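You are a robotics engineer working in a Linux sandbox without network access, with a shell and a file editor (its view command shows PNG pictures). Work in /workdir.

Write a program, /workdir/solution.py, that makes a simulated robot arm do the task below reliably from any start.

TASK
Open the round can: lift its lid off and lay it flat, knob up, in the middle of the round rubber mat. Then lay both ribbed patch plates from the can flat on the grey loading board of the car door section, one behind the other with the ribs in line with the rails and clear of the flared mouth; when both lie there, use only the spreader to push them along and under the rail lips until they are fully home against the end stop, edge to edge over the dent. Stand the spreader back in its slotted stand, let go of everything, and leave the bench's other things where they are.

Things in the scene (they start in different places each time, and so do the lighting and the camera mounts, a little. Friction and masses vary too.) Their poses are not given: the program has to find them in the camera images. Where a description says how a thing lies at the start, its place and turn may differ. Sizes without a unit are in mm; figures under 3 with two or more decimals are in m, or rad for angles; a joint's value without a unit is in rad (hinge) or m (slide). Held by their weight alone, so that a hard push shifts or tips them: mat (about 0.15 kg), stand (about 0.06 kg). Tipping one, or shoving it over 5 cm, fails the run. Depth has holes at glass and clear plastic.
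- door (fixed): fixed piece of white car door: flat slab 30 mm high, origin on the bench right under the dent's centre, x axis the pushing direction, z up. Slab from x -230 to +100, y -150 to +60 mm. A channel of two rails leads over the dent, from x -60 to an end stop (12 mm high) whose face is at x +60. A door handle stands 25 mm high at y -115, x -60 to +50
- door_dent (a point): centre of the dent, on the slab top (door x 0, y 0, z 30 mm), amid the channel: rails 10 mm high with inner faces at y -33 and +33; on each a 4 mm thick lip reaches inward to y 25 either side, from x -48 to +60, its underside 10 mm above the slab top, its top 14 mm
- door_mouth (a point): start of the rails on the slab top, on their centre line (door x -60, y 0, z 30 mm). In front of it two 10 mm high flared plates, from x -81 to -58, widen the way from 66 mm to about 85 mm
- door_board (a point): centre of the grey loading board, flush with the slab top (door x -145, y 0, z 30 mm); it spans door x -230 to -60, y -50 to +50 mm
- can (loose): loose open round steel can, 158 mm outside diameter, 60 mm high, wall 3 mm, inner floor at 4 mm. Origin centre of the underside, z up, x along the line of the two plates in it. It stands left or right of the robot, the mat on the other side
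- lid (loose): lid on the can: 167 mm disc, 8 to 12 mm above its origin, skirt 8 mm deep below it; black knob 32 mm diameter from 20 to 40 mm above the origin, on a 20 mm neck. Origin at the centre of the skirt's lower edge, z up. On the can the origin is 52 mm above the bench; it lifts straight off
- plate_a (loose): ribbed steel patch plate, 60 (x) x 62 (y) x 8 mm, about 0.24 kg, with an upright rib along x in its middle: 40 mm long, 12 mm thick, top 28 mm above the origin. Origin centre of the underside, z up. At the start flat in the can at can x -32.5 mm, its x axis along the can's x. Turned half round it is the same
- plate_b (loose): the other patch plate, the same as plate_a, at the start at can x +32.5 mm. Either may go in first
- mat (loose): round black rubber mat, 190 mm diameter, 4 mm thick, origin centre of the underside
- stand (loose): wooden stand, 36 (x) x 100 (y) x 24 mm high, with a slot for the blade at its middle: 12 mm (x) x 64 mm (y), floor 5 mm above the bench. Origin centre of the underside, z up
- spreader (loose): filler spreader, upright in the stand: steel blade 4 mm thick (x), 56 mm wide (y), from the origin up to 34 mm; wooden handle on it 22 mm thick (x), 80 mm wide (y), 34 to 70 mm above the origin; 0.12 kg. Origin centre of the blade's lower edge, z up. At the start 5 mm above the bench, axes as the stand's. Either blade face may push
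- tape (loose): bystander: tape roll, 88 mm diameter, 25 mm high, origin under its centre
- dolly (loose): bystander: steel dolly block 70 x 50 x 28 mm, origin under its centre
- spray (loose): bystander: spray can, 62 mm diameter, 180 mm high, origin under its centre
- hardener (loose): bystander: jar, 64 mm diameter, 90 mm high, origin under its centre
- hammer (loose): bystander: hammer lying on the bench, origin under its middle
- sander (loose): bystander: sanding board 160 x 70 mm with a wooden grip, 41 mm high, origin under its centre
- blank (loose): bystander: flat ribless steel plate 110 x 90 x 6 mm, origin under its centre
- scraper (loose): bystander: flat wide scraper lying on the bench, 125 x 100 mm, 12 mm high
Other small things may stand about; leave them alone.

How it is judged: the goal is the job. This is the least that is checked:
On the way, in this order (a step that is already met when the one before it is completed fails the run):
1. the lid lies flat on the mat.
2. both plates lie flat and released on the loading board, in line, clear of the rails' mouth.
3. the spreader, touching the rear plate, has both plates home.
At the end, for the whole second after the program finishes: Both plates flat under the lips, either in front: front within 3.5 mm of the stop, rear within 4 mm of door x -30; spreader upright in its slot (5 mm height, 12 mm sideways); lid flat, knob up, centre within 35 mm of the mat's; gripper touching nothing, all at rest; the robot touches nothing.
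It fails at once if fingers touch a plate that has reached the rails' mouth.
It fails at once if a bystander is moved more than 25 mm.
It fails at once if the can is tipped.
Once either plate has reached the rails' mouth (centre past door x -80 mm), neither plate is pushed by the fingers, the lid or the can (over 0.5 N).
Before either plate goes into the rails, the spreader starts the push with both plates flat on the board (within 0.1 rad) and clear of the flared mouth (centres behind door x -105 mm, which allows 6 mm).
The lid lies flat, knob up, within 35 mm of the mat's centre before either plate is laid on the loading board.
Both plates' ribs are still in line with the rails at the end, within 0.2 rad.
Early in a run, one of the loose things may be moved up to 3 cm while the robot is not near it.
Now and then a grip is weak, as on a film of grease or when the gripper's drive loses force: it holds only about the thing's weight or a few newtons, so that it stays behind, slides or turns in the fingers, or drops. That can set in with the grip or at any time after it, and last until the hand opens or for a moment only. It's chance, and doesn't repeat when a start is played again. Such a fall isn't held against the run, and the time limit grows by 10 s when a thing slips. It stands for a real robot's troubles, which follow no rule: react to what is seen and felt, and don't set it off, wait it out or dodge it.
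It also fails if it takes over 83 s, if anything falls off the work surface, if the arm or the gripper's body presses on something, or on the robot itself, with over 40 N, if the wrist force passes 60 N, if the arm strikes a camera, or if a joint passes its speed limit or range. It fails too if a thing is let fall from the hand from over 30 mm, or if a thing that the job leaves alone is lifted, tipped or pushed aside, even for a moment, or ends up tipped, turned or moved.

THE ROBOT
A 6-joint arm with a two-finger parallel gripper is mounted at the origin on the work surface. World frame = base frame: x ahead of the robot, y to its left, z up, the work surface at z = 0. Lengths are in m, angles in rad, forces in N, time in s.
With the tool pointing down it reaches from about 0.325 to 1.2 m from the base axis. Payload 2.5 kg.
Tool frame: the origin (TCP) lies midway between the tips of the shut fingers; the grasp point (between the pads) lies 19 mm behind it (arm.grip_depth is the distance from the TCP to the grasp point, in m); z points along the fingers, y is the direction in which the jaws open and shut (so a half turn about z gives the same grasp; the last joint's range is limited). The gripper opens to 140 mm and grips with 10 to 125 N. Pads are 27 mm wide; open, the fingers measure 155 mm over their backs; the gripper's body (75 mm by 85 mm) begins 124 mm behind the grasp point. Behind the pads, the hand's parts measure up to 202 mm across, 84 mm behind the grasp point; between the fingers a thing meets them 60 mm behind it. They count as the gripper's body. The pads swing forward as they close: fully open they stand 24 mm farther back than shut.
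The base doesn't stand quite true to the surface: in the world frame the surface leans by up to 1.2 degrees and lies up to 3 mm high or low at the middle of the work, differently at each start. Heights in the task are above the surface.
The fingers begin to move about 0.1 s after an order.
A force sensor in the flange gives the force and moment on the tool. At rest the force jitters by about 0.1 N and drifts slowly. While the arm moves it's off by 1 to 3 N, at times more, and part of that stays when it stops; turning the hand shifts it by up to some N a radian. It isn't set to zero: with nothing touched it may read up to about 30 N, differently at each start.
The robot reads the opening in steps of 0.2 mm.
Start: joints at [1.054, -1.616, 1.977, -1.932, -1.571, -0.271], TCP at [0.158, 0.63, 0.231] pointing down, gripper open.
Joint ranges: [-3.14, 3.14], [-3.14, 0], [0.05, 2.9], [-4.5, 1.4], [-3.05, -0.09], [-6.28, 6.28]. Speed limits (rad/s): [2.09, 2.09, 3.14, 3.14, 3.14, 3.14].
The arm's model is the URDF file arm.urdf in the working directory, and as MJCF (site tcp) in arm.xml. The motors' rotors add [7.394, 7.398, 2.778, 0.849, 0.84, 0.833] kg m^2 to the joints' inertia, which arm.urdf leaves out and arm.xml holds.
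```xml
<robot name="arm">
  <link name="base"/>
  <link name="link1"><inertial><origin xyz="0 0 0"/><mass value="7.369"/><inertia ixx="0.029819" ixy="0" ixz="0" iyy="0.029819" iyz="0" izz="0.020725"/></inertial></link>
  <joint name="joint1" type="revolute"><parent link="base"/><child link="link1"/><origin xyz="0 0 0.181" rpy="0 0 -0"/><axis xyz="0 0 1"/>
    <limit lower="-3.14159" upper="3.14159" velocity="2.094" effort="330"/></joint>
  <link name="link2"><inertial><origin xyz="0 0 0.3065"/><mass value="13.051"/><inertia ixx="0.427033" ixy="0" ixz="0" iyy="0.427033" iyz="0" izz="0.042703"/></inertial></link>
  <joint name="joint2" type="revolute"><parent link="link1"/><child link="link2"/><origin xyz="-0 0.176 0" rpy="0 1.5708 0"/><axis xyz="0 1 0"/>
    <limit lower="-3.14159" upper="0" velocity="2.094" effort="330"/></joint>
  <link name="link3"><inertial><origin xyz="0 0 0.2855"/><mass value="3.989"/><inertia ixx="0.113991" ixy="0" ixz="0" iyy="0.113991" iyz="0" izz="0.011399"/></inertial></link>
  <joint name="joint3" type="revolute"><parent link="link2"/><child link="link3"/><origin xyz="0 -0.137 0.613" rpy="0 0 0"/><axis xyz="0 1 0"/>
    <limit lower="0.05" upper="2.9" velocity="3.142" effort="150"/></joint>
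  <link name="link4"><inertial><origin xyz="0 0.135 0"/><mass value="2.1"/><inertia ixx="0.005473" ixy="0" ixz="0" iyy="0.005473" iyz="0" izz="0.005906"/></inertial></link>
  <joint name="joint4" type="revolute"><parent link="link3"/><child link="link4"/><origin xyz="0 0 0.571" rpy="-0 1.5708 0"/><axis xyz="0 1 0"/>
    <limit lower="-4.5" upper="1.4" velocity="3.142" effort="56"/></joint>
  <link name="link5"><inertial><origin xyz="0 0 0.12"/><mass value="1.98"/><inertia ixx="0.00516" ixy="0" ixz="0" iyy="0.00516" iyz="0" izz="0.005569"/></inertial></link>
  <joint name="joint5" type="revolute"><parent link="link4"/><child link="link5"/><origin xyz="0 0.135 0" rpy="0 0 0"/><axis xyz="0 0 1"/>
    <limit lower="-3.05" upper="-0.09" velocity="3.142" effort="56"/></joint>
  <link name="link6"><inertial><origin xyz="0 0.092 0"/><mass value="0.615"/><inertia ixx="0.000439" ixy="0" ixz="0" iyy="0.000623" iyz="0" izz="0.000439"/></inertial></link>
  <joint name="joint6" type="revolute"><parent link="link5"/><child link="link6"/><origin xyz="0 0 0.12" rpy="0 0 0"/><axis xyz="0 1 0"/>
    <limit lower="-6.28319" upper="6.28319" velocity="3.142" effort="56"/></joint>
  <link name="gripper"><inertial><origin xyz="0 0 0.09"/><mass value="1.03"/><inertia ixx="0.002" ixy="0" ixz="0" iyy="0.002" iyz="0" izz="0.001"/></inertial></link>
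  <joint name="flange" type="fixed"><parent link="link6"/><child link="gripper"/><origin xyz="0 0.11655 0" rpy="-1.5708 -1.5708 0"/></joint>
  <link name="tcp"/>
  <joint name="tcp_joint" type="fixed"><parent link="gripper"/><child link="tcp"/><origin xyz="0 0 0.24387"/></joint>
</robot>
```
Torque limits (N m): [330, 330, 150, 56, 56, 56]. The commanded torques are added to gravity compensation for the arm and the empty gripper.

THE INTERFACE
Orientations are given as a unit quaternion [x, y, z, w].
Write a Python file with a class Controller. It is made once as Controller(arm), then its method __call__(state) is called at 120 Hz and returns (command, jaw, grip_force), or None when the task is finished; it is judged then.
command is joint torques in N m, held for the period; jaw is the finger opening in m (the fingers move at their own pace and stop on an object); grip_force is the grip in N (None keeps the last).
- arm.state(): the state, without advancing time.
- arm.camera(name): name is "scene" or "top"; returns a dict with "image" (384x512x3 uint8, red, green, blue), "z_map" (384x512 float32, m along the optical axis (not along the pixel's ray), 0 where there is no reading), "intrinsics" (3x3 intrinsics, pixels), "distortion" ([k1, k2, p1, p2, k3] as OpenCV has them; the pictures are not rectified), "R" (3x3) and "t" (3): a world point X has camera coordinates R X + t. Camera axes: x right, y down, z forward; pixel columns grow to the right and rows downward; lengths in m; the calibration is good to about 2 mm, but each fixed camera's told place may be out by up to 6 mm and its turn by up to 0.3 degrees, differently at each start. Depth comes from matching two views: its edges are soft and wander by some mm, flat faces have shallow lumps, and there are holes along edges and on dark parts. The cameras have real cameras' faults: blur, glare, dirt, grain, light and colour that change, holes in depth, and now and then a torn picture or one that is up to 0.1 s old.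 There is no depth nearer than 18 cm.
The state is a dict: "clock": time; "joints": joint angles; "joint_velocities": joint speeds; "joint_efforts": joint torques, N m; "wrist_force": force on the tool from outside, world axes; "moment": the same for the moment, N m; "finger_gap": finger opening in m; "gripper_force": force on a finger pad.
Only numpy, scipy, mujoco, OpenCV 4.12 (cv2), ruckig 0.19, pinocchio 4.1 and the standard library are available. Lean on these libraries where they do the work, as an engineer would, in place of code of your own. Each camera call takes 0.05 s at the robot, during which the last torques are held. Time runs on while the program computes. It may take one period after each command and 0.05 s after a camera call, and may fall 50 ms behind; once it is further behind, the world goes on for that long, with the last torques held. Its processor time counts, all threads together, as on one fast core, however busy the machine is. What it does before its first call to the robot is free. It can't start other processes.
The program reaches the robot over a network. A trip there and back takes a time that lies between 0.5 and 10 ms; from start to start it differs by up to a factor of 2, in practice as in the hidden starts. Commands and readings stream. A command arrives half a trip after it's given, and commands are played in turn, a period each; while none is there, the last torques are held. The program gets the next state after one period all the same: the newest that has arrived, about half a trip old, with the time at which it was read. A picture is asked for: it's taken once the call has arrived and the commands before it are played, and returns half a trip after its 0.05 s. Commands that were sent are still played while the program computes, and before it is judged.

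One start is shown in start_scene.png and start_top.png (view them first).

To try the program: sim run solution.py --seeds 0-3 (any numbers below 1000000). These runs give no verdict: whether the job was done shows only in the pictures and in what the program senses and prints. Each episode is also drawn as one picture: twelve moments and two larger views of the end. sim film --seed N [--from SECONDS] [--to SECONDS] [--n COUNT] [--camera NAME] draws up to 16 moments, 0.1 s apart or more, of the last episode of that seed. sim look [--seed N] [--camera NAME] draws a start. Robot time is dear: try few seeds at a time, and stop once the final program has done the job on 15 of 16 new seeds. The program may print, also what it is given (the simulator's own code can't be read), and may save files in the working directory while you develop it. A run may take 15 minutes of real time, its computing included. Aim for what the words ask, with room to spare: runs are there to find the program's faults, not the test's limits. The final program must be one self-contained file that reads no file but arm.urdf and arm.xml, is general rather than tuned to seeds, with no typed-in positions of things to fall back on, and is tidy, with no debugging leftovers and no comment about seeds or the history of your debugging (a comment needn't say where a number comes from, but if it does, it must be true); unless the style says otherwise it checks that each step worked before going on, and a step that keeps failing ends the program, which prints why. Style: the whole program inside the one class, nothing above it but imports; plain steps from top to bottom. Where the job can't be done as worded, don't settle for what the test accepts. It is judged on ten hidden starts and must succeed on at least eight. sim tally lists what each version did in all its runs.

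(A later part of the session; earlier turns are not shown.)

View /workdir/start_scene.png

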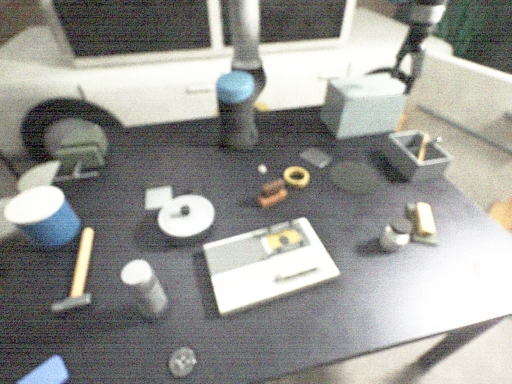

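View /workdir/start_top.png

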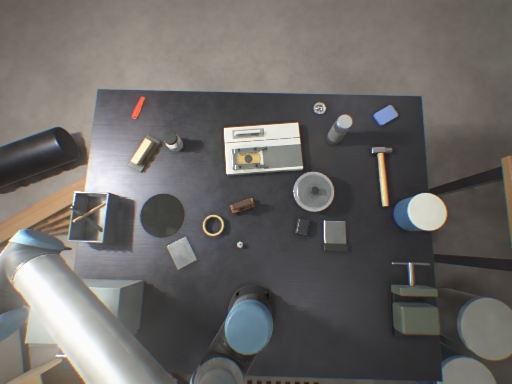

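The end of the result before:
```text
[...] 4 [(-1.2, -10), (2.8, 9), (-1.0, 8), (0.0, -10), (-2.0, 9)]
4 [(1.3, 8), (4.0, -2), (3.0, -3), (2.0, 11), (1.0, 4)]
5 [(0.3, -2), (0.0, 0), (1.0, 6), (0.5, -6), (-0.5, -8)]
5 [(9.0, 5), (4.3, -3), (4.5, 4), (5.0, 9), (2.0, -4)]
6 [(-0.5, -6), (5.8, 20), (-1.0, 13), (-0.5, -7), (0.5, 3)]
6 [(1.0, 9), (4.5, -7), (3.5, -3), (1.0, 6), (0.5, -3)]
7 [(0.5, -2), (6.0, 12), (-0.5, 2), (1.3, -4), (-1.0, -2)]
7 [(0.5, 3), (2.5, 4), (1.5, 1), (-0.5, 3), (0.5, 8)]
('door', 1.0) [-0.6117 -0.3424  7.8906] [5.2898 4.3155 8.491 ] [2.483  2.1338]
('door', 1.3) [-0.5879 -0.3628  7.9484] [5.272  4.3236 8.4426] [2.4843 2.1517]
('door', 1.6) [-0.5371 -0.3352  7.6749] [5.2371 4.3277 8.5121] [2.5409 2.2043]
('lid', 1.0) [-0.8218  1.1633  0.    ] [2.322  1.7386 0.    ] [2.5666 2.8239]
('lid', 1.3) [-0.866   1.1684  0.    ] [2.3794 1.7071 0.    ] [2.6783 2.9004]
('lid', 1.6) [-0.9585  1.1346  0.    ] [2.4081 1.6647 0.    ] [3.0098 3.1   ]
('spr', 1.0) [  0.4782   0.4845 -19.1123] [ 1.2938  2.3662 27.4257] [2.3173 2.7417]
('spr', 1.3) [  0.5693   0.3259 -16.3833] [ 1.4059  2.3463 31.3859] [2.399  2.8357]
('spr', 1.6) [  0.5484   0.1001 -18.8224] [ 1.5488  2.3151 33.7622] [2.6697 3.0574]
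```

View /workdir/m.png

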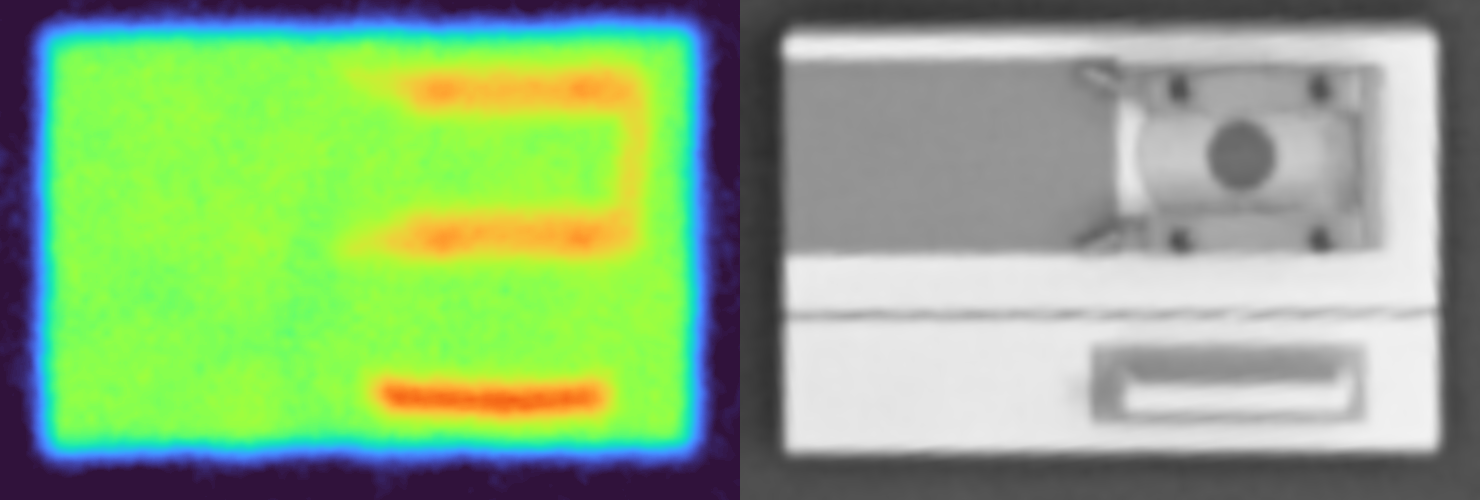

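```bash
cd /workdir; cat > solution.py <<'E'
import os

import cv2
import mujoco
import numpy as np
import ruckig
from scipy.spatial import cKDTree
from scipy.spatial.transform import Rotation


class Controller:
    """Opens the can, loads both patch plates and pushes them home with the spreader.

    Every step is a generator that yields once per control period. A pose is
    [x, y, z, yaw, pitch, roll] in the bench frame (z = 0 on the bench, z up).
    With zero angles the tool points down and its jaws move along y.
    """

    DT = 1 / 120
    TRIES = 4
    HOVER = 0.15                # fingertip height from which the cameras see under the hand
    GRIP_FORCE = 60.0
    PAD_HALF_WIDTH = 0.0135
    SLAB = 0.030                # height of the door's top
    SLOTS = (-0.119, -0.186)    # door x of the front and the rear plate on the board
    # Top speed and acceleration of the tool.
    FREE, CARRY = (0.55, 1.8), (0.35, 1.0)
    # Per thing: fingertip height above its origin, width gripped, opening to approach with.
    GRIPS = {"lid": (0.017, 0.032, 0.066), "plate": (0.012, 0.012, 0.044), "spreader": (0.042, 0.022, 0.052)}
    # Shapes in mm: boxes (x0, x1, y0, y1, z0, z1) and cylinders (diameter, z0, z1).
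    SHAPES = {
        "door": [(-230, 100, -150, 60, 0, 30), (-60, 60, 25, 47, 30, 44), (-60, 60, -47, -25, 30, 44),
                 (60, 72, -45, 45, 30, 42), (-55, 45, -122, -108, 30, 55)],
        "can": [(158, 0, 4)],
        "lid": [(167, 0, 12), (20, 12, 20), (32, 20, 40)],
        "plate": [(-30, 30, -31, 31, 0, 8), (-20, 20, -6, 6, 8, 28)],
        "mat": [(190, 0, 4)],
        "stand": [(-18, 18, -50, 50, 0, 24)],
        "spreader": [(-2, 2, -28, 28, 0, 34), (-11, 11, -40, 40, 34, 70)],
    }
    THINGS = ("door", "can", "lid", "plate 1", "plate 2", "mat", "stand", "spreader")
    PLATES = ("plate 1", "plate 2")

    def __init__(self, arm):
        self.arm = arm
        self.model = mujoco.MjModel.from_xml_path("arm.xml")
        self.data = mujoco.MjData(self.model)
        self.scene = self.build_scene()
        self.scene_data = mujoco.MjData(self.scene)
        self.pose = {}                       # where each thing is believed to be
        self.cameras = {}
        self.views = []
        self.tilt = np.eye(3)                # bench point = tilt @ base point + shift
        self.shift = np.zeros(3)
        self.planner = ruckig.Ruckig(6, self.DT)
        self.plan = ruckig.InputParameter(6)
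        self.plan.synchronization = ruckig.Synchronization.Phase
        self.plan_out = ruckig.OutputParameter(6)
        self.arrived = True
        self.resting = True                  # holding a steady torque, so that long pauses are safe
        self.bias = np.zeros(6)
        self.force = np.zeros(3)
        self.jaw = 0.14
        self.steps = self.job()

    def __call__(self, state):
        self.state = state
        self.force += 0.5 * (self.tilt @ state["wrist_force"] - self.force)
        try:
            next(self.steps)
        except StopIteration:
            print("Job done.")
            return None
        except RuntimeError as reason:
            print(f"Stopped: {reason}")
            return None
        return self.bias.copy() if self.resting else self.servo(), self.jaw, self.GRIP_FORCE

    # ------------------------------------------------------------------ the job

    def job(self):
        yield from self.survey()
        yield from self.touch_off()
        yield from self.move_lid()
        yield from self.load_plates()
        yield from self.push_plates()

    def survey(self):
        """Level the bench frame by gravity, then find everything in both cameras."""
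        efforts = []
        for _ in range(12):
            yield
            efforts.append(self.state["joint_efforts"])
        self.q = np.array(self.state["joints"])
        self.qd = np.zeros(6)
        self.level_by_gravity(np.mean(efforts, axis=0))
        heights = []
        for name in ("top", "scene"):
            frames = [self.arm.camera(name) for _ in range(4)]
            heights.append(self.level_camera(name, frames))
            self.views.append(self.make_view(name, frames))
        self.shift[2] = -np.mean(heights)
        self.find_things()
        self.find_mat()
        yield
        self.restart_plan(self.tool_pose(self.q))

    def touch_off(self):
        """Feel the empty channel's floor, lips and end stop to tie the cameras to the arm."""
        self.jaw = 0.0
        across = self.near_yaw(self.pose["door"][3] + np.pi / 2)
        along_x, along_y = self.door_axis(0), self.door_axis(1)
        yield from self.move([*self.target[:2], 0.27, *self.target[3:]], blend=0.03)
        yield from self.move([*self.on_door(0.025, 0, 0.22)[:3], across, 0, 0], blend=0.15)
        yield from self.move([*self.on_door(0.025, 0, 0.06)[:3], across, 0, 0], blend=0.01)
        yield from self.move_z(self.SLAB + 0.014)
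        floor = yield from self.feel([0, 0, -1], 0.03)
        if floor is None or abs(floor[2] - self.SLAB) > 0.011:
            raise RuntimeError("the channel's floor is not where the cameras saw it")
        yield from self.move_z(floor[2] + 0.004)
        middle = self.target.copy()
        lips = []
        for side in (1, -1):
            lips.append((yield from self.feel(side * along_y, 0.026)))
            yield from self.move(middle)
        if lips[0] is None or lips[1] is None:
            raise RuntimeError("the rail lips are not where the cameras saw them")
        off_y = (self.in_door(lips[0])[1] + self.in_door(lips[1])[1]) / 2
        yield from self.move_z(floor[2] + 0.022, blend=0.004)
        yield from self.move([*self.on_door(0.033, off_y, floor[2] + 0.022)[:3], across + np.pi / 2 * np.sign(self.pose["door"][3] - np.pi / 2 - across + 0.01 - np.pi / 2 * 0), 0, 0])
        yield from self.move_z(floor[2] + 0.003)
        stop = yield from self.feel(along_x, 0.028)
        if stop is None:
            raise RuntimeError("the end stop is not where the cameras saw it")
        off_x = self.in_door(stop)[0] + self.PAD_HALF_WIDTH - 0.060
        yield from self.move_by(-0.005 * along_x)
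        error = off_x * along_x + off_y * along_y + [0, 0, floor[2] - self.SLAB]
        print("touch", error, self.in_door(lips[0]) - self.in_door(lips[1]))
        self.shift -= error
        self.restart_plan(self.target - [*error, 0, 0, 0])

    def move_lid(self):
        yield from self.hover(self.pose["lid"], self.target[3])
        yield from self.look()
        self.track(("can", "lid"), (0, 1))
        self.find_mat()
        yield from self.pick("lid", self.target[3])
        yield from self.put("lid", self.pose["mat"] + [0, 0, 0.004, self.target[3], 0, 0])
        yield from self.move_z(self.HOVER)
        yield from self.look()
        print("lid", self.track(("lid",), (0, 1)), self.pose["lid"] - self.pose["mat"])

    def load_plates(self):
        self.find_plates()
        self.track(("stand", "spreader"), (0, 1, 3))
        for name, slot in zip(self.PLATES, self.SLOTS):
            yield from self.hover(self.pose[name], self.pose[name][3])
            yield from self.look()
            yield from self.pick(name, self.pose[name][3])
            yield from self.put(name, self.on_door(slot, 0, self.SLAB))
            yield from self.move_z(self.HOVER)
            yield from self.look()
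            print(name, self.track((name,), (0, 1, 3)), self.in_door(self.pose[name]))

    def push_plates(self):
        yield from self.hover(self.pose["spreader"], self.pose["spreader"][3] + np.pi / 2)
        yield from self.look()
        self.track(("stand", "spreader"), (0, 1, 3))
        yield from self.pick("spreader", self.pose["spreader"][3] + np.pi / 2)
        home = self.target.copy()
        tip = self.GRIPS["spreader"][0]
        start = self.on_door(self.SLOTS[1] - 0.039, 0, self.SLAB + tip)
        start[3] = self.near_yaw(start[3] + np.pi / 2)
        yield from self.carry("spreader", start)
        floor = yield from self.set_down(start[2])
        print("blade", floor - start)
        yield from self.move_z(floor[2] + 0.0025)
        along = self.door_axis(0)
        hit = yield from self.feel(along, -0.069 - self.in_door(self.target)[0], speed=0.06, limit=14)
        if hit is None:
            hit = yield from self.feel(along, 0.014, speed=0.015, limit=9)
        print("home", self.in_door(hit))
        yield from self.move_by(-0.025 * along)
        yield from self.carry("spreader", home)
        floor = yield from self.set_down(home[2])
        print("slot", floor - home)
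        yield from self.grip(0.052)
        yield from self.move_z(self.HOVER)
        yield from self.look()
        print(self.track(("spreader",), (0, 1, 3)))

    # ------------------------------------------------------------------ handling

    def hover(self, over, yaw):
        """Bring the empty hand above a place."""
        height = max(self.HOVER, self.clear_height([self.target[:2], over[:2]], 0.09))
        yield from self.move_z(height, blend=max(0.005, height - self.clear_height([self.target[:2], over[:2]], 0.09)))
        yield from self.move([*over[:2], height, self.near_yaw(yaw), 0, 0])

    def pick(self, name, yaw):
        tip, width, opening = self.GRIPS[name.split()[0]]
        grasp = np.array([*self.pose[name][:2], self.pose[name][2] + tip, self.near_yaw(yaw), 0, 0])
        yield from self.grip(opening)
        yield from self.move([*grasp[:2], self.target[2], *grasp[3:]], blend=0.001)
        yield from self.move(grasp, pace=(0.2, 1.0))
        yield from self.grip(0.0)
        print(name, "gap", self.state["finger_gap"], self.state["gripper_force"], self.state["clock"])

    def put(self, name, place):
        tip, width, opening = self.GRIPS[name.split()[0]]
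        goal = np.array([*place[:2], place[2] + tip, self.near_yaw(place[3]), 0, 0])
        yield from self.carry(name, goal)
        floor = yield from self.set_down(goal[2])
        print(name, "down", None if floor is None else floor - goal, self.state["finger_gap"])
        yield from self.grip(width + 0.024)
        self.pose[name] = np.array(place)

    def carry(self, name, goal):
        """Lift the held thing and take it to above the tool pose `goal`."""
        kind = name.split()[0]
        radius = 0.09 if kind == "lid" else 0.05
        via = self.best_via(self.target[:2], goal[:2], radius, kind)
        height = self.clear_height([self.target[:2], via, goal[:2]], 0.09) + self.GRIPS[kind][0]
        half_turn = (self.target[3] + goal[3]) / 2
        yield from self.move_z(height, self.CARRY, blend=0.008)
        yield from self.move([*via, height, half_turn, 0, 0], self.CARRY, blend=0.07)
        yield from self.move([*goal[:2], height, *goal[3:]], self.CARRY, blend=0.002)

    def set_down(self, z):
        """Lower until the held thing touches, near tool height z. Returns the tool's pose then."""
        yield from self.move_z(z + 0.02, (0.2, 1.0))
        return (yield from self.feel([0, 0, -1], 0.028, speed=0.03))

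    def grip(self, opening):
        """Work the jaws and wait until they stand still."""
        self.jaw = opening
        gaps = []
        while abs(self.state["finger_gap"] - opening) > 0.002 and len(gaps) < 300:
            gaps.append(self.state["finger_gap"])
            if len(gaps) > 30 and np.ptp(gaps[-12:]) < 0.0003:
                break
            yield

    def clear_height(self, route, radius):
        """Lowest safe height along a route, for something of the given radius."""
        points = np.vstack([np.linspace(a, b, 25) for a, b in zip(route, route[1:])])
        near = cKDTree(points).query(self.clutter[:, :2])[0] < radius + 0.03
        return max(0.092, self.clutter[near, 2].max(initial=0) + 0.025)

    def best_via(self, start, goal, radius, kind):
        """Midpoint of a short route that passes over as little as possible that a fall could upset."""
        avoid = [self.clutter[:, :2]]
        if kind != "spreader":
            avoid.append([self.compose(self.pose["stand"], [0, y, 0, 0, 0, 0])[:2] for y in (-0.04, 0, 0.04)])
        if kind == "plate":
            avoid.append([self.on_door(x, 0, 0)[:2] for x in (-0.05, 0, 0.05)])
        tree = cKDTree(np.vstack(avoid))
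        step = goal - start
        side = np.array([-step[1], step[0]])
        options = []
        for part in (0.35, 0.5, 0.65):
            for bulge in np.linspace(-0.5, 0.5, 21):
                via = start + part * step + bulge * side
                points = np.vstack([np.linspace(start, via, 15), np.linspace(via, goal, 15)])
                length = np.linalg.norm(via - start) + np.linalg.norm(goal - via)
                exposure = np.clip(1 - tree.query(points)[0] / (radius + 0.04), 0, 1).mean()
                if 0.38 < np.linalg.norm(via) < 0.85:
                    options.append((length * (1 + 6 * exposure), tuple(via)))
        return np.array(min(options)[1]) if options else start + step / 2

    # ------------------------------------------------------------------ motion

    def move(self, goal, pace=FREE, blend=0.0, stop=None):
        """Move the tool to a pose, or until within `blend` of it. True if `stop()` ended the move."""
        speed, acceleration = pace
        self.target = np.array(goal, float)
        self.plan.target_position = self.target
        self.plan.max_velocity = [speed] * 3 + [1.7] * 3
        self.plan.max_acceleration = [acceleration] * 3 + [6.0] * 3
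        self.plan.max_jerk = [12 * acceleration] * 3 + [60.0] * 3
        self.resting = self.arrived = False
        while not self.arrived:
            yield
            if stop and stop():
                return True
            if np.linalg.norm((self.target - self.plan.current_position) * [1, 1, 1, 0.05, 0.05, 0.05]) < blend:
                break
        return False

    def move_z(self, z, pace=FREE, blend=0.0, stop=None):
        return (yield from self.move([*self.target[:2], z, *self.target[3:]], pace, blend, stop))

    def move_by(self, step, pace=FREE, blend=0.0, stop=None):
        return (yield from self.move(self.target + [*step, 0, 0, 0], pace, blend, stop))

    def feel(self, direction, reach, speed=0.025, limit=5.0):
        """Creep along a direction until something resists. Returns the tool's pose there, or None."""
        direction = np.array(direction, float)
        yield from self.wait(0.08)
        zero = self.force.copy()
        if not (yield from self.move_by(reach * direction, (speed, 0.5),
                                        stop=lambda: (zero - self.force) @ direction > limit)):
            return None
        touch = self.tool_pose(self.state["joints"])
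        here = np.array(self.plan.current_position)
        here[:3] += direction * ((touch - here)[:3] @ direction)
        yield from self.move(here, (speed, 1.8))
        return touch

    def wait(self, seconds):
        for _ in range(round(seconds / self.DT)):
            yield

    def restart_plan(self, pose):
        self.target = np.array(pose)
        self.plan.current_position = self.plan.target_position = self.target
        self.plan.current_velocity = self.plan.current_acceleration = [0.0] * 6

    def near_yaw(self, yaw):
        """The yaw giving the same grasp that is nearest to the present one."""
        return self.target[3] + (yaw - self.target[3] + np.pi / 2) % np.pi - np.pi / 2

    def servo(self):
        """Advance the planned motion by one period and return the torques that follow it."""
        self.arrived = self.planner.update(self.plan, self.plan_out) == ruckig.Result.Finished
        self.plan_out.pass_to_input(self.plan)
        q = self.solve_ik(np.array(self.plan.current_position))
        qd = (q - self.q) / self.DT
        qdd = (qd - self.qd) / self.DT
        error = self.q - self.DT * self.qd - self.state["joints"]
        error_rate = self.qd - self.state["joint_velocities"]
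        self.q, self.qd = q, qd
        omega = 22.0
        self.bias += self.DT * 5.0 * self.inertia_times(omega ** 2 * error)
        self.bias = np.clip(self.bias, -self.BIAS_LIMIT, self.BIAS_LIMIT)
        self.data.qvel[:] = qd
        mujoco.mj_comVel(self.model, self.data)
        coriolis = np.zeros(6)
        mujoco.mj_rne(self.model, self.data, 0, coriolis)
        return self.inertia_times(qdd + omega ** 2 * error + 1.6 * omega * error_rate) + coriolis + self.bias

    BIAS_LIMIT = np.array([20, 20, 12, 5, 5, 5.0])

    def inertia_times(self, acceleration):
        torque = np.zeros(6)
        mujoco.mj_mulM(self.model, self.data, torque, acceleration)
        return torque

    def solve_ik(self, pose):
        position = self.tilt.T @ (pose[:3] - self.shift)
        turn = self.tilt.T @ self.matrix(pose) * [1, -1, -1]
        q, jacobian = self.q.copy(), np.zeros((6, 6))
        for _ in range(3):
            self.data.qpos[:] = q
            mujoco.mj_fwdPosition(self.model, self.data)
            mujoco.mj_jacSite(self.model, self.data, jacobian[:3], jacobian[3:], 0)
            twist = cv2.Rodrigues(turn @ self.data.site_xmat[0].reshape(3, 3).T)[0].ravel()
            q += np.linalg.solve(jacobian, np.r_[position - self.data.site_xpos[0], twist])
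        return q

    def tool_pose(self, joints):
        self.data.qpos[:] = joints
        mujoco.mj_kinematics(self.model, self.data)
        turn = self.tilt @ self.data.site_xmat[0].reshape(3, 3) * [1, -1, -1]
        return np.r_[self.tilt @ self.data.site_xpos[0] + self.shift, Rotation.from_matrix(turn).as_euler("ZYX")]

    def level_by_gravity(self, efforts):
        """The torques that hold the arm still show which way is up, and so how the bench leans."""
        self.data.qpos[:] = self.q
        columns = []
        for axis in np.eye(3):
            self.model.opt.gravity[:] = -9.81 * axis
            mujoco.mj_forward(self.model, self.data)
            columns.append(self.data.qfrc_bias.copy())
        self.model.opt.gravity[:] = 0
        self.tilt = self.upright(np.linalg.lstsq(np.transpose(columns), efforts, rcond=None)[0])

    # ------------------------------------------------------------------ geometry

    @staticmethod
    def upright(normal):
        return Rotation.align_vectors([[0, 0, 1]], [normal])[0].as_matrix()

    @staticmethod
    def matrix(pose):
        return Rotation.from_euler("ZYX", pose[3:]).as_matrix()

    def compose(self, frame, pose):
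        turn = self.matrix(frame)
        angles = Rotation.from_matrix(turn @ self.matrix(pose)).as_euler("ZYX")
        return np.r_[frame[:3] + turn @ pose[:3], angles]

    def relative(self, frame, pose):
        turn = self.matrix(frame).T
        angles = Rotation.from_matrix(turn @ self.matrix(pose)).as_euler("ZYX")
        return np.r_[turn @ (pose[:3] - frame[:3]), angles]

    def on_door(self, x, y, z):
        return self.compose(self.pose["door"], [x, y, z, 0, 0, 0])

    def in_door(self, pose):
        return self.relative(self.pose["door"], pose)

    def door_axis(self, index):
        return self.matrix(self.pose["door"])[:, index]

    # ------------------------------------------------------------------ cameras

    def look(self):
        """Stand still and take fresh views from both cameras."""
        yield from self.wait(0.12)
        self.resting = True
        yield
        self.views = [self.make_view(name, [self.arm.camera(name) for _ in range(3)]) for name in self.cameras]

    @staticmethod
    def merge_depth(frames):
        """Median of the valid readings per pixel; NaN where fewer than two."""
        depth = np.sort([frame["z_map"] for frame in frames], axis=0)
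        holes = (depth == 0).sum(axis=0)
        low = np.take_along_axis(depth, ((holes + len(frames) - 1) // 2)[None], 0)[0]
        high = np.take_along_axis(depth, np.minimum((holes + len(frames)) // 2, len(frames) - 1)[None], 0)[0]
        return np.where(len(frames) - holes >= 2, (low + high) / 2, np.nan)

    def level_camera(self, name, frames):
        """Correct a camera's told pose so that it sees the bench at z = 0. Returns the height taken off."""
        frame = frames[0]
        rows, columns = frame["z_map"].shape
        pixels = np.dstack(np.meshgrid(np.arange(columns), np.arange(rows))).astype(float)
        lens = np.array(frame["intrinsics"], float), np.array(frame["distortion"], float)
        rays = cv2.undistortPoints(pixels.reshape(-1, 1, 2), *lens).reshape(rows, columns, 2)
        turn = self.tilt @ frame["R"].T
        rays = np.dstack([rays, np.ones((rows, columns))]) @ turn.T
        origin = -turn @ frame["t"]
        points = (origin + rays * self.merge_depth(frames)[..., None])[::2, ::2].reshape(-1, 3)
        points = points[(abs(points - [0.55, 0, 0]) < [0.4, 0.6, 0.025]).all(axis=1)] - origin
        design = np.c_[points[:, :2], np.ones(len(points))]
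        plane = np.array([0, 0, np.median(points[:, 2])])
        for tolerance in (0.01, 0.006, 0.004, 0.004):
            keep = abs(design @ plane - points[:, 2]) < tolerance
            plane = np.linalg.lstsq(design[keep], points[keep, 2], rcond=None)[0]
        fix = self.upright([-plane[0], -plane[1], 1])
        self.cameras[name] = {"origin": np.r_[origin[:2], -plane[2]], "rays": rays @ fix.T,
                              "turn": fix @ turn, "lens": lens}
        return origin[2] + plane[2]

    def make_view(self, name, frames):
        view = dict(self.cameras[name], depth=self.merge_depth(frames))
        view["image"] = np.mean([frame["image"] for frame in frames], axis=0, dtype=np.float32)
        view["height"] = view["origin"][2] + view["rays"][..., 2] * view["depth"]
        view["hidden"] = cv2.dilate((view["height"] > 0.125).astype(np.uint8), np.ones((7, 7))) > 0
        view["usable"] = np.isfinite(view["depth"]) & ~view["hidden"]
        return view

    @staticmethod
    def cloud(view):
        return view["origin"] + view["rays"] * view["depth"][..., None]

    @staticmethod
    def project(view, points):
        local = (points - view["origin"]) @ view["turn"]
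        x, y = local[..., 0] / local[..., 2], local[..., 1] / local[..., 2]
        matrix, (k1, k2, p1, p2, k3) = view["lens"]
        r2 = x * x + y * y
        radial = 1 + r2 * (k1 + r2 * (k2 + r2 * k3))
        u = x * radial + 2 * p1 * x * y + p2 * (r2 + 2 * x * x)
        v = y * radial + 2 * p2 * x * y + p1 * (r2 + 2 * y * y)
        return np.stack([u, v], axis=-1) * np.diag(matrix)[:2] + matrix[:2, 2]

    # ------------------------------------------------------------------ finding things

    def find_things(self):
        """First sight of the door, the closed can, the spreader and the clutter."""
        centre, yaw = self.find_blob(0.02, 0.052, 5, (0.21, 0.33))
        doors = [self.compose(np.r_[centre, 0, turn, 0, 0], [0.065, 0.045, 0, 0, 0, 0]) for turn in (yaw, yaw + np.pi)]
        self.choose([{"door": door} for door in doors], self.windows(np.r_[centre, 0.03], 0.2, fine=False))
        seen = []
        for view in self.views:
            self.fit(("door",), (0, 1, 3), self.windows(np.r_[centre, 0.03], 0.2, [view], fine=False))
            seen.append(self.pose["door"].copy())
        self.pose["door"] = self.compose(seen[0], self.relative(seen[0], seen[1]) / 2)
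        for view, door in zip(self.views, seen):
            view["origin"] += self.on_door(-0.065, -0.045, 0)[:3] - self.compose(door, [-0.065, -0.045, 0, 0, 0, 0])[:3]

        centre, _ = self.find_blob(0.055, 0.1, 5, (0.16, 0.16))
        self.pose["can"] = np.r_[centre, 0, 0, 0, 0]
        self.pose["lid"] = np.r_[centre, 0.052, 0, 0, 0]
        centre, yaw = self.find_blob(0.055, 0.085, 1, (0.02, 0.08))
        self.pose["stand"] = np.r_[centre, 0, yaw + np.pi / 2, 0, 0]
        self.pose["spreader"] = self.pose["stand"] + [0, 0, 0.005, 0, 0, 0]
        print("first", self.track(("can", "lid"), (0, 1)), self.track(("stand", "spreader"), (0, 1, 3)))

        points = np.vstack([self.cloud(view)[np.isfinite(view["depth"])] for view in self.views])
        points = points[(abs(points - [0.62, 0, 0.112]) < [0.36, 0.72, 0.1]).all(axis=1)]
        local = (points - self.pose["door"][:3]) @ self.matrix(self.pose["door"])
        keep = (abs(local[:, :2] + [0.065, 0.045]) > [0.18, 0.12]).any(axis=1)
        for name, radius in (("can", 0.1), ("stand", 0.065)):
            keep &= np.linalg.norm(points[:, :2] - self.pose[name][:2], axis=1) > radius
        cells, count = np.unique(np.round(points[keep] / 0.01), axis=0, return_counts=True)
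        self.clutter = 0.01 * cells[count > 1]

    def find_blob(self, low, high, erosion, size):
        """Centre and long axis of the patch between two heights that best matches a size, from above."""
        points = self.cloud(self.views[0])
        mask = (abs(points - [0.62, 0, (low + high) / 2]) < [0.34, 0.62, (high - low) / 2]).all(axis=2)
        mask = cv2.morphologyEx(mask.astype(np.uint8), cv2.MORPH_CLOSE, np.ones((2, 2)))
        count, labels = cv2.connectedComponents(cv2.morphologyEx(mask, cv2.MORPH_OPEN, np.ones((erosion, erosion))))
        labels[~np.isfinite(points[..., 2])] = 0
        blobs = []
        for label in range(1, count):
            patch = points[labels == label]
            if len(patch) > 10:
                centre, sides, angle = cv2.minAreaRect(patch[:, :2].astype(np.float32))
                yaw = np.radians(angle) + (np.pi / 2 if sides[0] < sides[1] else 0)
                blobs.append((abs(np.sort(sides) - size).sum(), centre, yaw))
        if not blobs or min(blobs)[0] > 0.08:
            raise RuntimeError(f"nothing of {size[0]} x {size[1]} m is to be seen on the bench")
        return min(blobs)[1:]

    def find_mat(self):
        """The mat is a circular edge in the pictures, round a slightly raised, otherwise empty patch."""
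        cell = 0.004
        x, y = np.meshgrid(np.arange(0.2, 1.0, cell), np.arange(-0.72, 0.72, cell))
        grid = np.dstack([x, y, np.full_like(x, 0.004)])
        u, v = np.meshgrid(*[np.arange(-30, 31) * cell] * 2)
        radius, angle = np.hypot(u, v), np.arctan2(v, u)
        ring = np.exp(-((radius - 0.095) / 0.004) ** 2)
        ring /= ring.sum()
        disc = (radius < 0.085) / (radius < 0.085).sum()
        rim = (radius > 0.1) & (radius < 0.12)
        score = np.zeros_like(x)
        for view in self.views:
            pixels = self.project(view, grid).astype(np.float32)
            image = cv2.remap(view["image"], pixels, None, cv2.INTER_LINEAR)
            image = cv2.GaussianBlur(np.log(image + 20), (0, 0), 1.3)
            height = cv2.remap(view["height"], pixels, None, cv2.INTER_NEAREST)
            flat = (abs(height) < 0.01).astype(float)
            for channel in (image.mean(axis=2), image[..., 0] - image[..., 2]):
                gy, gx = np.gradient(channel.astype(float))
                power = gx ** 2 + gy ** 2
                weight = flat / (power + 3 * np.median(power[flat > 0]) + 1e-9)
                score += cv2.filter2D((gx ** 2 - gy ** 2) * weight, -1, ring * np.cos(2 * angle))
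                score += cv2.filter2D(2 * gx * gy * weight, -1, ring * np.sin(2 * angle))
            height = np.where(flat > 0, height, 0)
            step = cv2.filter2D(height, -1, disc - rim / rim.sum())
            score += 0.3 * np.minimum(step / 0.004, 1)
        if "mat" in self.pose:
            score[np.hypot(x - self.pose["mat"][0], y - self.pose["mat"][1]) > 0.045] = 0
        score[y * self.pose["can"][1] > 0] = 0
        best = np.unravel_index(score.argmax(), score.shape)
        self.mat_score = score
        if score[best] < 0.4:
            raise RuntimeError("the mat is not to be seen")
        self.pose["mat"] = np.r_[x[best], y[best], 0, 0, 0, 0]

    def find_plates(self):
        """Find the line of the two plates in the open can."""
        options = []
        for yaw in np.arange(0, np.pi, np.pi / 18):
            can = np.r_[self.pose["can"][:3], yaw, 0, 0]
            options.append({name: self.compose(can, [x, 0, 0.004, 0, 0, 0])
                            for name, x in zip(self.PLATES, (-0.0325, 0.0325))} | {"can": can})
        windows = self.windows(self.pose["can"][:3] + [0, 0, 0.02], 0.075)
        self.choose(options, windows)
        self.fit(("can", *self.PLATES), (3,), windows)
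        print("plates", self.pose["can"], [self.support(name, windows) for name in self.PLATES])

    def track(self, names, freedoms):
        """Refit a group of things to the latest views. Returns how well the last one is borne out."""
        radius = {"lid": 0.11, "spreader": 0.085}.get(names[-1], 0.06)
        windows = self.windows(self.compose(self.pose[names[-1]], [0, 0, 0.02, 0, 0, 0])[:3], radius)
        before = self.pose[names[0]].copy()
        self.fit(names, freedoms, windows)
        print("  track", names, np.round((self.pose[names[0]] - before) * 1e3, 1))
        return self.support(names[-1], windows)

    # ------------------------------------------------------------------ fitting shapes to depth

    def build_scene(self):
        spec = mujoco.MjSpec()
        spec.worldbody.add_geom(type=mujoco.mjtGeom.mjGEOM_PLANE, size=[0, 0, 1])
        for name in self.THINGS:
            body = spec.worldbody.add_body(name=name, mocap=True)
            for shape in self.SHAPES[name.split()[0]]:
                shape = np.array(shape) / 1000
                if len(shape) == 6:
                    body.add_geom(type=mujoco.mjtGeom.mjGEOM_BOX, pos=(shape[::2] + shape[1::2]) / 2,
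                                  size=(shape[1::2] - shape[::2]) / 2)
                else:
                    body.add_geom(type=mujoco.mjtGeom.mjGEOM_CYLINDER, pos=[0, 0, shape[1:].mean()],
                                  size=[shape[0] / 2, (shape[2] - shape[1]) / 2, 0])
            if name == "can":
                for angle in np.arange(20) * np.pi / 10:
                    body.add_geom(type=mujoco.mjtGeom.mjGEOM_BOX, size=[0.0015, 0.0123, 0.03],
                                  pos=[0.077 * np.cos(angle), 0.077 * np.sin(angle), 0.03],
                                  quat=[np.cos(angle / 2), 0, 0, np.sin(angle / 2)])
        return spec.compile()

    def windows(self, centre, radius, views=None, fine=True):
        """Cut the part round a point out of each view; `fine` casts four rays a pixel."""
        windows = []
        for view in views or self.views:
            u, v = self.project(view, centre).astype(int)
            half = int(view["lens"][0][0, 0] * radius / np.linalg.norm(centre - view["origin"]) * 1.1)
            part = np.s_[max(v - half, 0):v + half, max(u - half, 0):u + half]
            if view["usable"][part].sum() > 20:
                scale = 2 if fine else 1
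                windows.append({"origin": view["origin"], "depth": view["depth"][part], "usable": view["usable"][part],
                                "rays": cv2.resize(view["rays"][part], None, fx=scale, fy=scale)})
        if not windows:
            raise RuntimeError("neither camera sees the place it has to check")
        return windows

    def render(self, poses, window):
        """The soft-edged depth picture that things at these poses would give."""
        for index, name in enumerate(self.THINGS):
            pose = poses.get(name, np.array([0, 0, -1.0, 0, 0, 0]))
            self.scene_data.mocap_pos[index] = pose[:3]
            mujoco.mju_euler2Quat(self.scene_data.mocap_quat[index], pose[3:], "zyx")
        mujoco.mj_kinematics(self.scene, self.scene_data)
        rays = window["rays"]
        count = rays.size // 3
        depth = np.zeros(count)
        mujoco.mj_multiRay(self.scene, self.scene_data, window["origin"], rays.ravel(), None, True, -1,
                           np.zeros(count, np.int32), depth, None, count, 10)
        depth = cv2.resize(depth.reshape(rays.shape[:2]), window["depth"].shape[::-1], interpolation=cv2.INTER_AREA)
        return cv2.GaussianBlur(depth, (0, 0), 1.1)

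    def misfit(self, poses, windows):
        """Measured less predicted depth, for every usable pixel."""
        poses = self.pose | poses
        return np.concatenate([(w["depth"] - self.render(poses, w))[w["usable"]] for w in windows])

    def cost(self, poses, windows):
        return np.log1p((self.misfit(poses, windows) / 0.008) ** 2).sum()

    def choose(self, options, windows):
        self.pose |= min(options, key=lambda poses: self.cost(poses, windows))

    def fit(self, names, freedoms, windows):
        """Shift and turn a group of things as one, to match the depth (robust Gauss-Newton)."""
        freedoms = list(freedoms)
        local = {name: self.relative(self.pose[names[0]], self.pose[name]) for name in names}
        probes = np.diag([0.002, 0.002, 0.002, 0.015 if names[0] == "door" else 0.05, 0.05, 0.05])[freedoms]

        def placed(frame):
            return {name: self.compose(frame, pose) for name, pose in local.items()}

        frame = self.pose[names[0]].copy()
        for attempt in range(12):
            error = self.misfit(placed(frame), windows)
            sign = (-1) ** attempt
            slopes = sign * np.array([error - self.misfit(placed(frame + sign * p), windows) for p in probes])
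            weighted = slopes / (1 + (error / 0.012) ** 2)
            step = np.linalg.solve(weighted @ slopes.T + 3e-5 * np.eye(len(freedoms)), weighted @ error)
            frame += np.clip(step, -4, 4) @ probes
            if abs(step).max() < 0.12:
                break
        self.pose |= placed(frame)

    def support(self, name, windows):
        """About 1 if the depth shows the thing where it is believed to be, about 0 if it is not there."""
        present = self.misfit({}, windows)
        absent = self.misfit({name: np.array([0, 0, -1.0, 0, 0, 0])}, windows)
        outline = abs(present - absent) > 0.005
        if outline.sum() < 20:
            return 0.0
        return np.mean(abs(present[outline]) < np.minimum(abs(absent[outline]), 0.02))
E
python - <<'E'
s=open('/workdir/solution.py').read()
s=s.replace("across + np.pi / 2 * np.sign(self.pose[\"door\"][3] - np.pi / 2 - across + 0.01 - np.pi / 2 * 0), 0, 0])","across - np.pi / 2, 0, 0])")
open('/workdir/solution.py','w').write(s)
E
cat > off.py <<'E'
import pickle,time,numpy as np,cv2
from solution import Controller
np.set_printoptions(precision=4,suppress=True)
class Arm:
    def __init__(s,f): s.f={n:[c for m,t,c in f if m==n] for n in('top','scene')}
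    def camera(s,n): return s.f[n].pop(0)
for k in range(8):
    f,st=pickle.load(open(f'data/s{k}.pkl','rb'));c=Controller(Arm(f));t=time.process_time()
    for x in st[:14]: c(x)
    sc=c.mat_score.copy();b=np.unravel_index(sc.argmax(),sc.shape);m=sc.max();sc[max(b[0]-6,0):b[0]+7,b[1]-6:b[1]+7]=0
    print(k,'t',round(time.process_time()-t,2),c.pose['door'],c.pose['mat'][:2],m,sc.max(),len(c.clutter),c.target)
    t=time.time()
    for i in range(100): c(st[14])
    print((time.time()-t)*10,'ms')
E
python off.py
```

```text
  track ('can', 'lid') [4.8 4.9 0.  0.  0.  0. ]
  track ('stand', 'spreader') [    2.9     3.5     0.  -6284.8     0.      0. ]
first 0.9571349557522124 0.8595825426944972
0 t 1.01 [0.6447 0.1193 0.     1.3731 0.     0.    ] [0.512 0.408] 2.8872222632306266 1.423467272179413 2072 [ 0.1577  0.6325  0.27    1.325   0.012  -0.003 ]
0.5012226104736328 ms
  track ('can', 'lid') [2.9 7.4 0.  0.  0.  0. ]
  track ('stand', 'spreader') [  4.7   5.7   0.  -11.7   0.    0. ]
first 0.9323797139141743 0.8211382113821138
1 t 1.11 [0.6668 0.1124 0.     1.7542 0.     0.    ] [0.472 0.376] 3.7928896679487614 1.7145328025975806 2183 [ 0.1539  0.6297  0.27    1.3251 -0.0038 -0.0157]
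0.47954559326171875 ms
  track ('can', 'lid') [2.  5.4 0.  0.  0.  0. ]
  track ('stand', 'spreader') [ 4.2  4.7  0.  19.8  0.   0. ]
first 0.9504617968094039 0.8592321755027422
2 t 1.09 [0.6078 0.0107 0.     1.4096 0.     0.    ] [0.456 0.228] 3.387334074207462 1.4270954555726916 2087 [0.1586 0.6331 0.27   1.325  0.0156 0.0001]
0.4985976219177246 ms
  track ('can', 'lid') [4.3 2.2 0.  0.  0.  0. ]
  track ('stand', 'spreader') [    5.2     0.4     0.  -6305.      0.      0. ]
first 0.9577617328519855 0.8603773584905661
3 t 1.04 [0.612  0.0701 0.     1.6029 0.     0.    ] [ 0.532 -0.312] 3.5358559905946456 1.575035522766933 2077 [0.1623 0.6313 0.27   1.3251 0.0117 0.0179]
0.48900842666625977 ms
  track ('can', 'lid') [-1.7  5.7  0.   0.   0.   0. ]
  track ('stand', 'spreader') [    1.7     3.6     0.  -6302.9     0.      0. ]
first 0.9220651101611312 0.8605504587155963
4 t 1.06 [0.6806 0.0336 0.     1.399  0.     0.    ] [ 0.48  -0.304] 3.766422001226413 1.6688596615479987 2060 [ 0.155   0.6291  0.27    1.325  -0.0049 -0.0104]
0.48613548278808594 ms
  track ('can', 'lid') [0.8 2.9 0.  0.  0.  0. ]
  track ('stand', 'spreader') [    4.      6.2     0.  -6403.1     0.      0. ]
first 0.9198355601233299 0.8548094373865699
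5 t 1.14 [0.625  0.0373 0.     1.4841 0.     0.    ] [ 0.456 -0.34 ] 2.989031346531128 1.3411145068807457 2061 [ 0.1577  0.6338  0.27    1.325   0.0179 -0.0045]
0.4872298240661621 ms
  track ('can', 'lid') [5.3 5.2 0.  0.  0.  0. ]
  track ('stand', 'spreader') [  3.2   7.8   0.  -19.1   0.    0. ]
first 0.9419373383156079 0.8632326820603907
6 t 1.13 [0.6353 0.071  0.     1.5243 0.     0.    ] [0.544 0.3  ] 2.376361327525833 1.3862525190420951 1944 [ 0.1545  0.6308  0.27    1.325   0.0012 -0.0146]
0.4771542549133301 ms
  track ('can', 'lid') [3.6 2.9 0.  0.  0.  0. ]
  track ('stand', 'spreader') [ 2.9  5.3  0.  28.7  0.   0. ]
first 0.9363095238095238 0.8504201680672269
7 t 1.11 [0.711  0.0556 0.     1.458  0.     0.    ] [ 0.596 -0.312] 3.586494674650132 1.4971247081894783 2014 [0.1599 0.6336 0.27   1.325  0.0194 0.0052]
0.4980182647705078 ms
```

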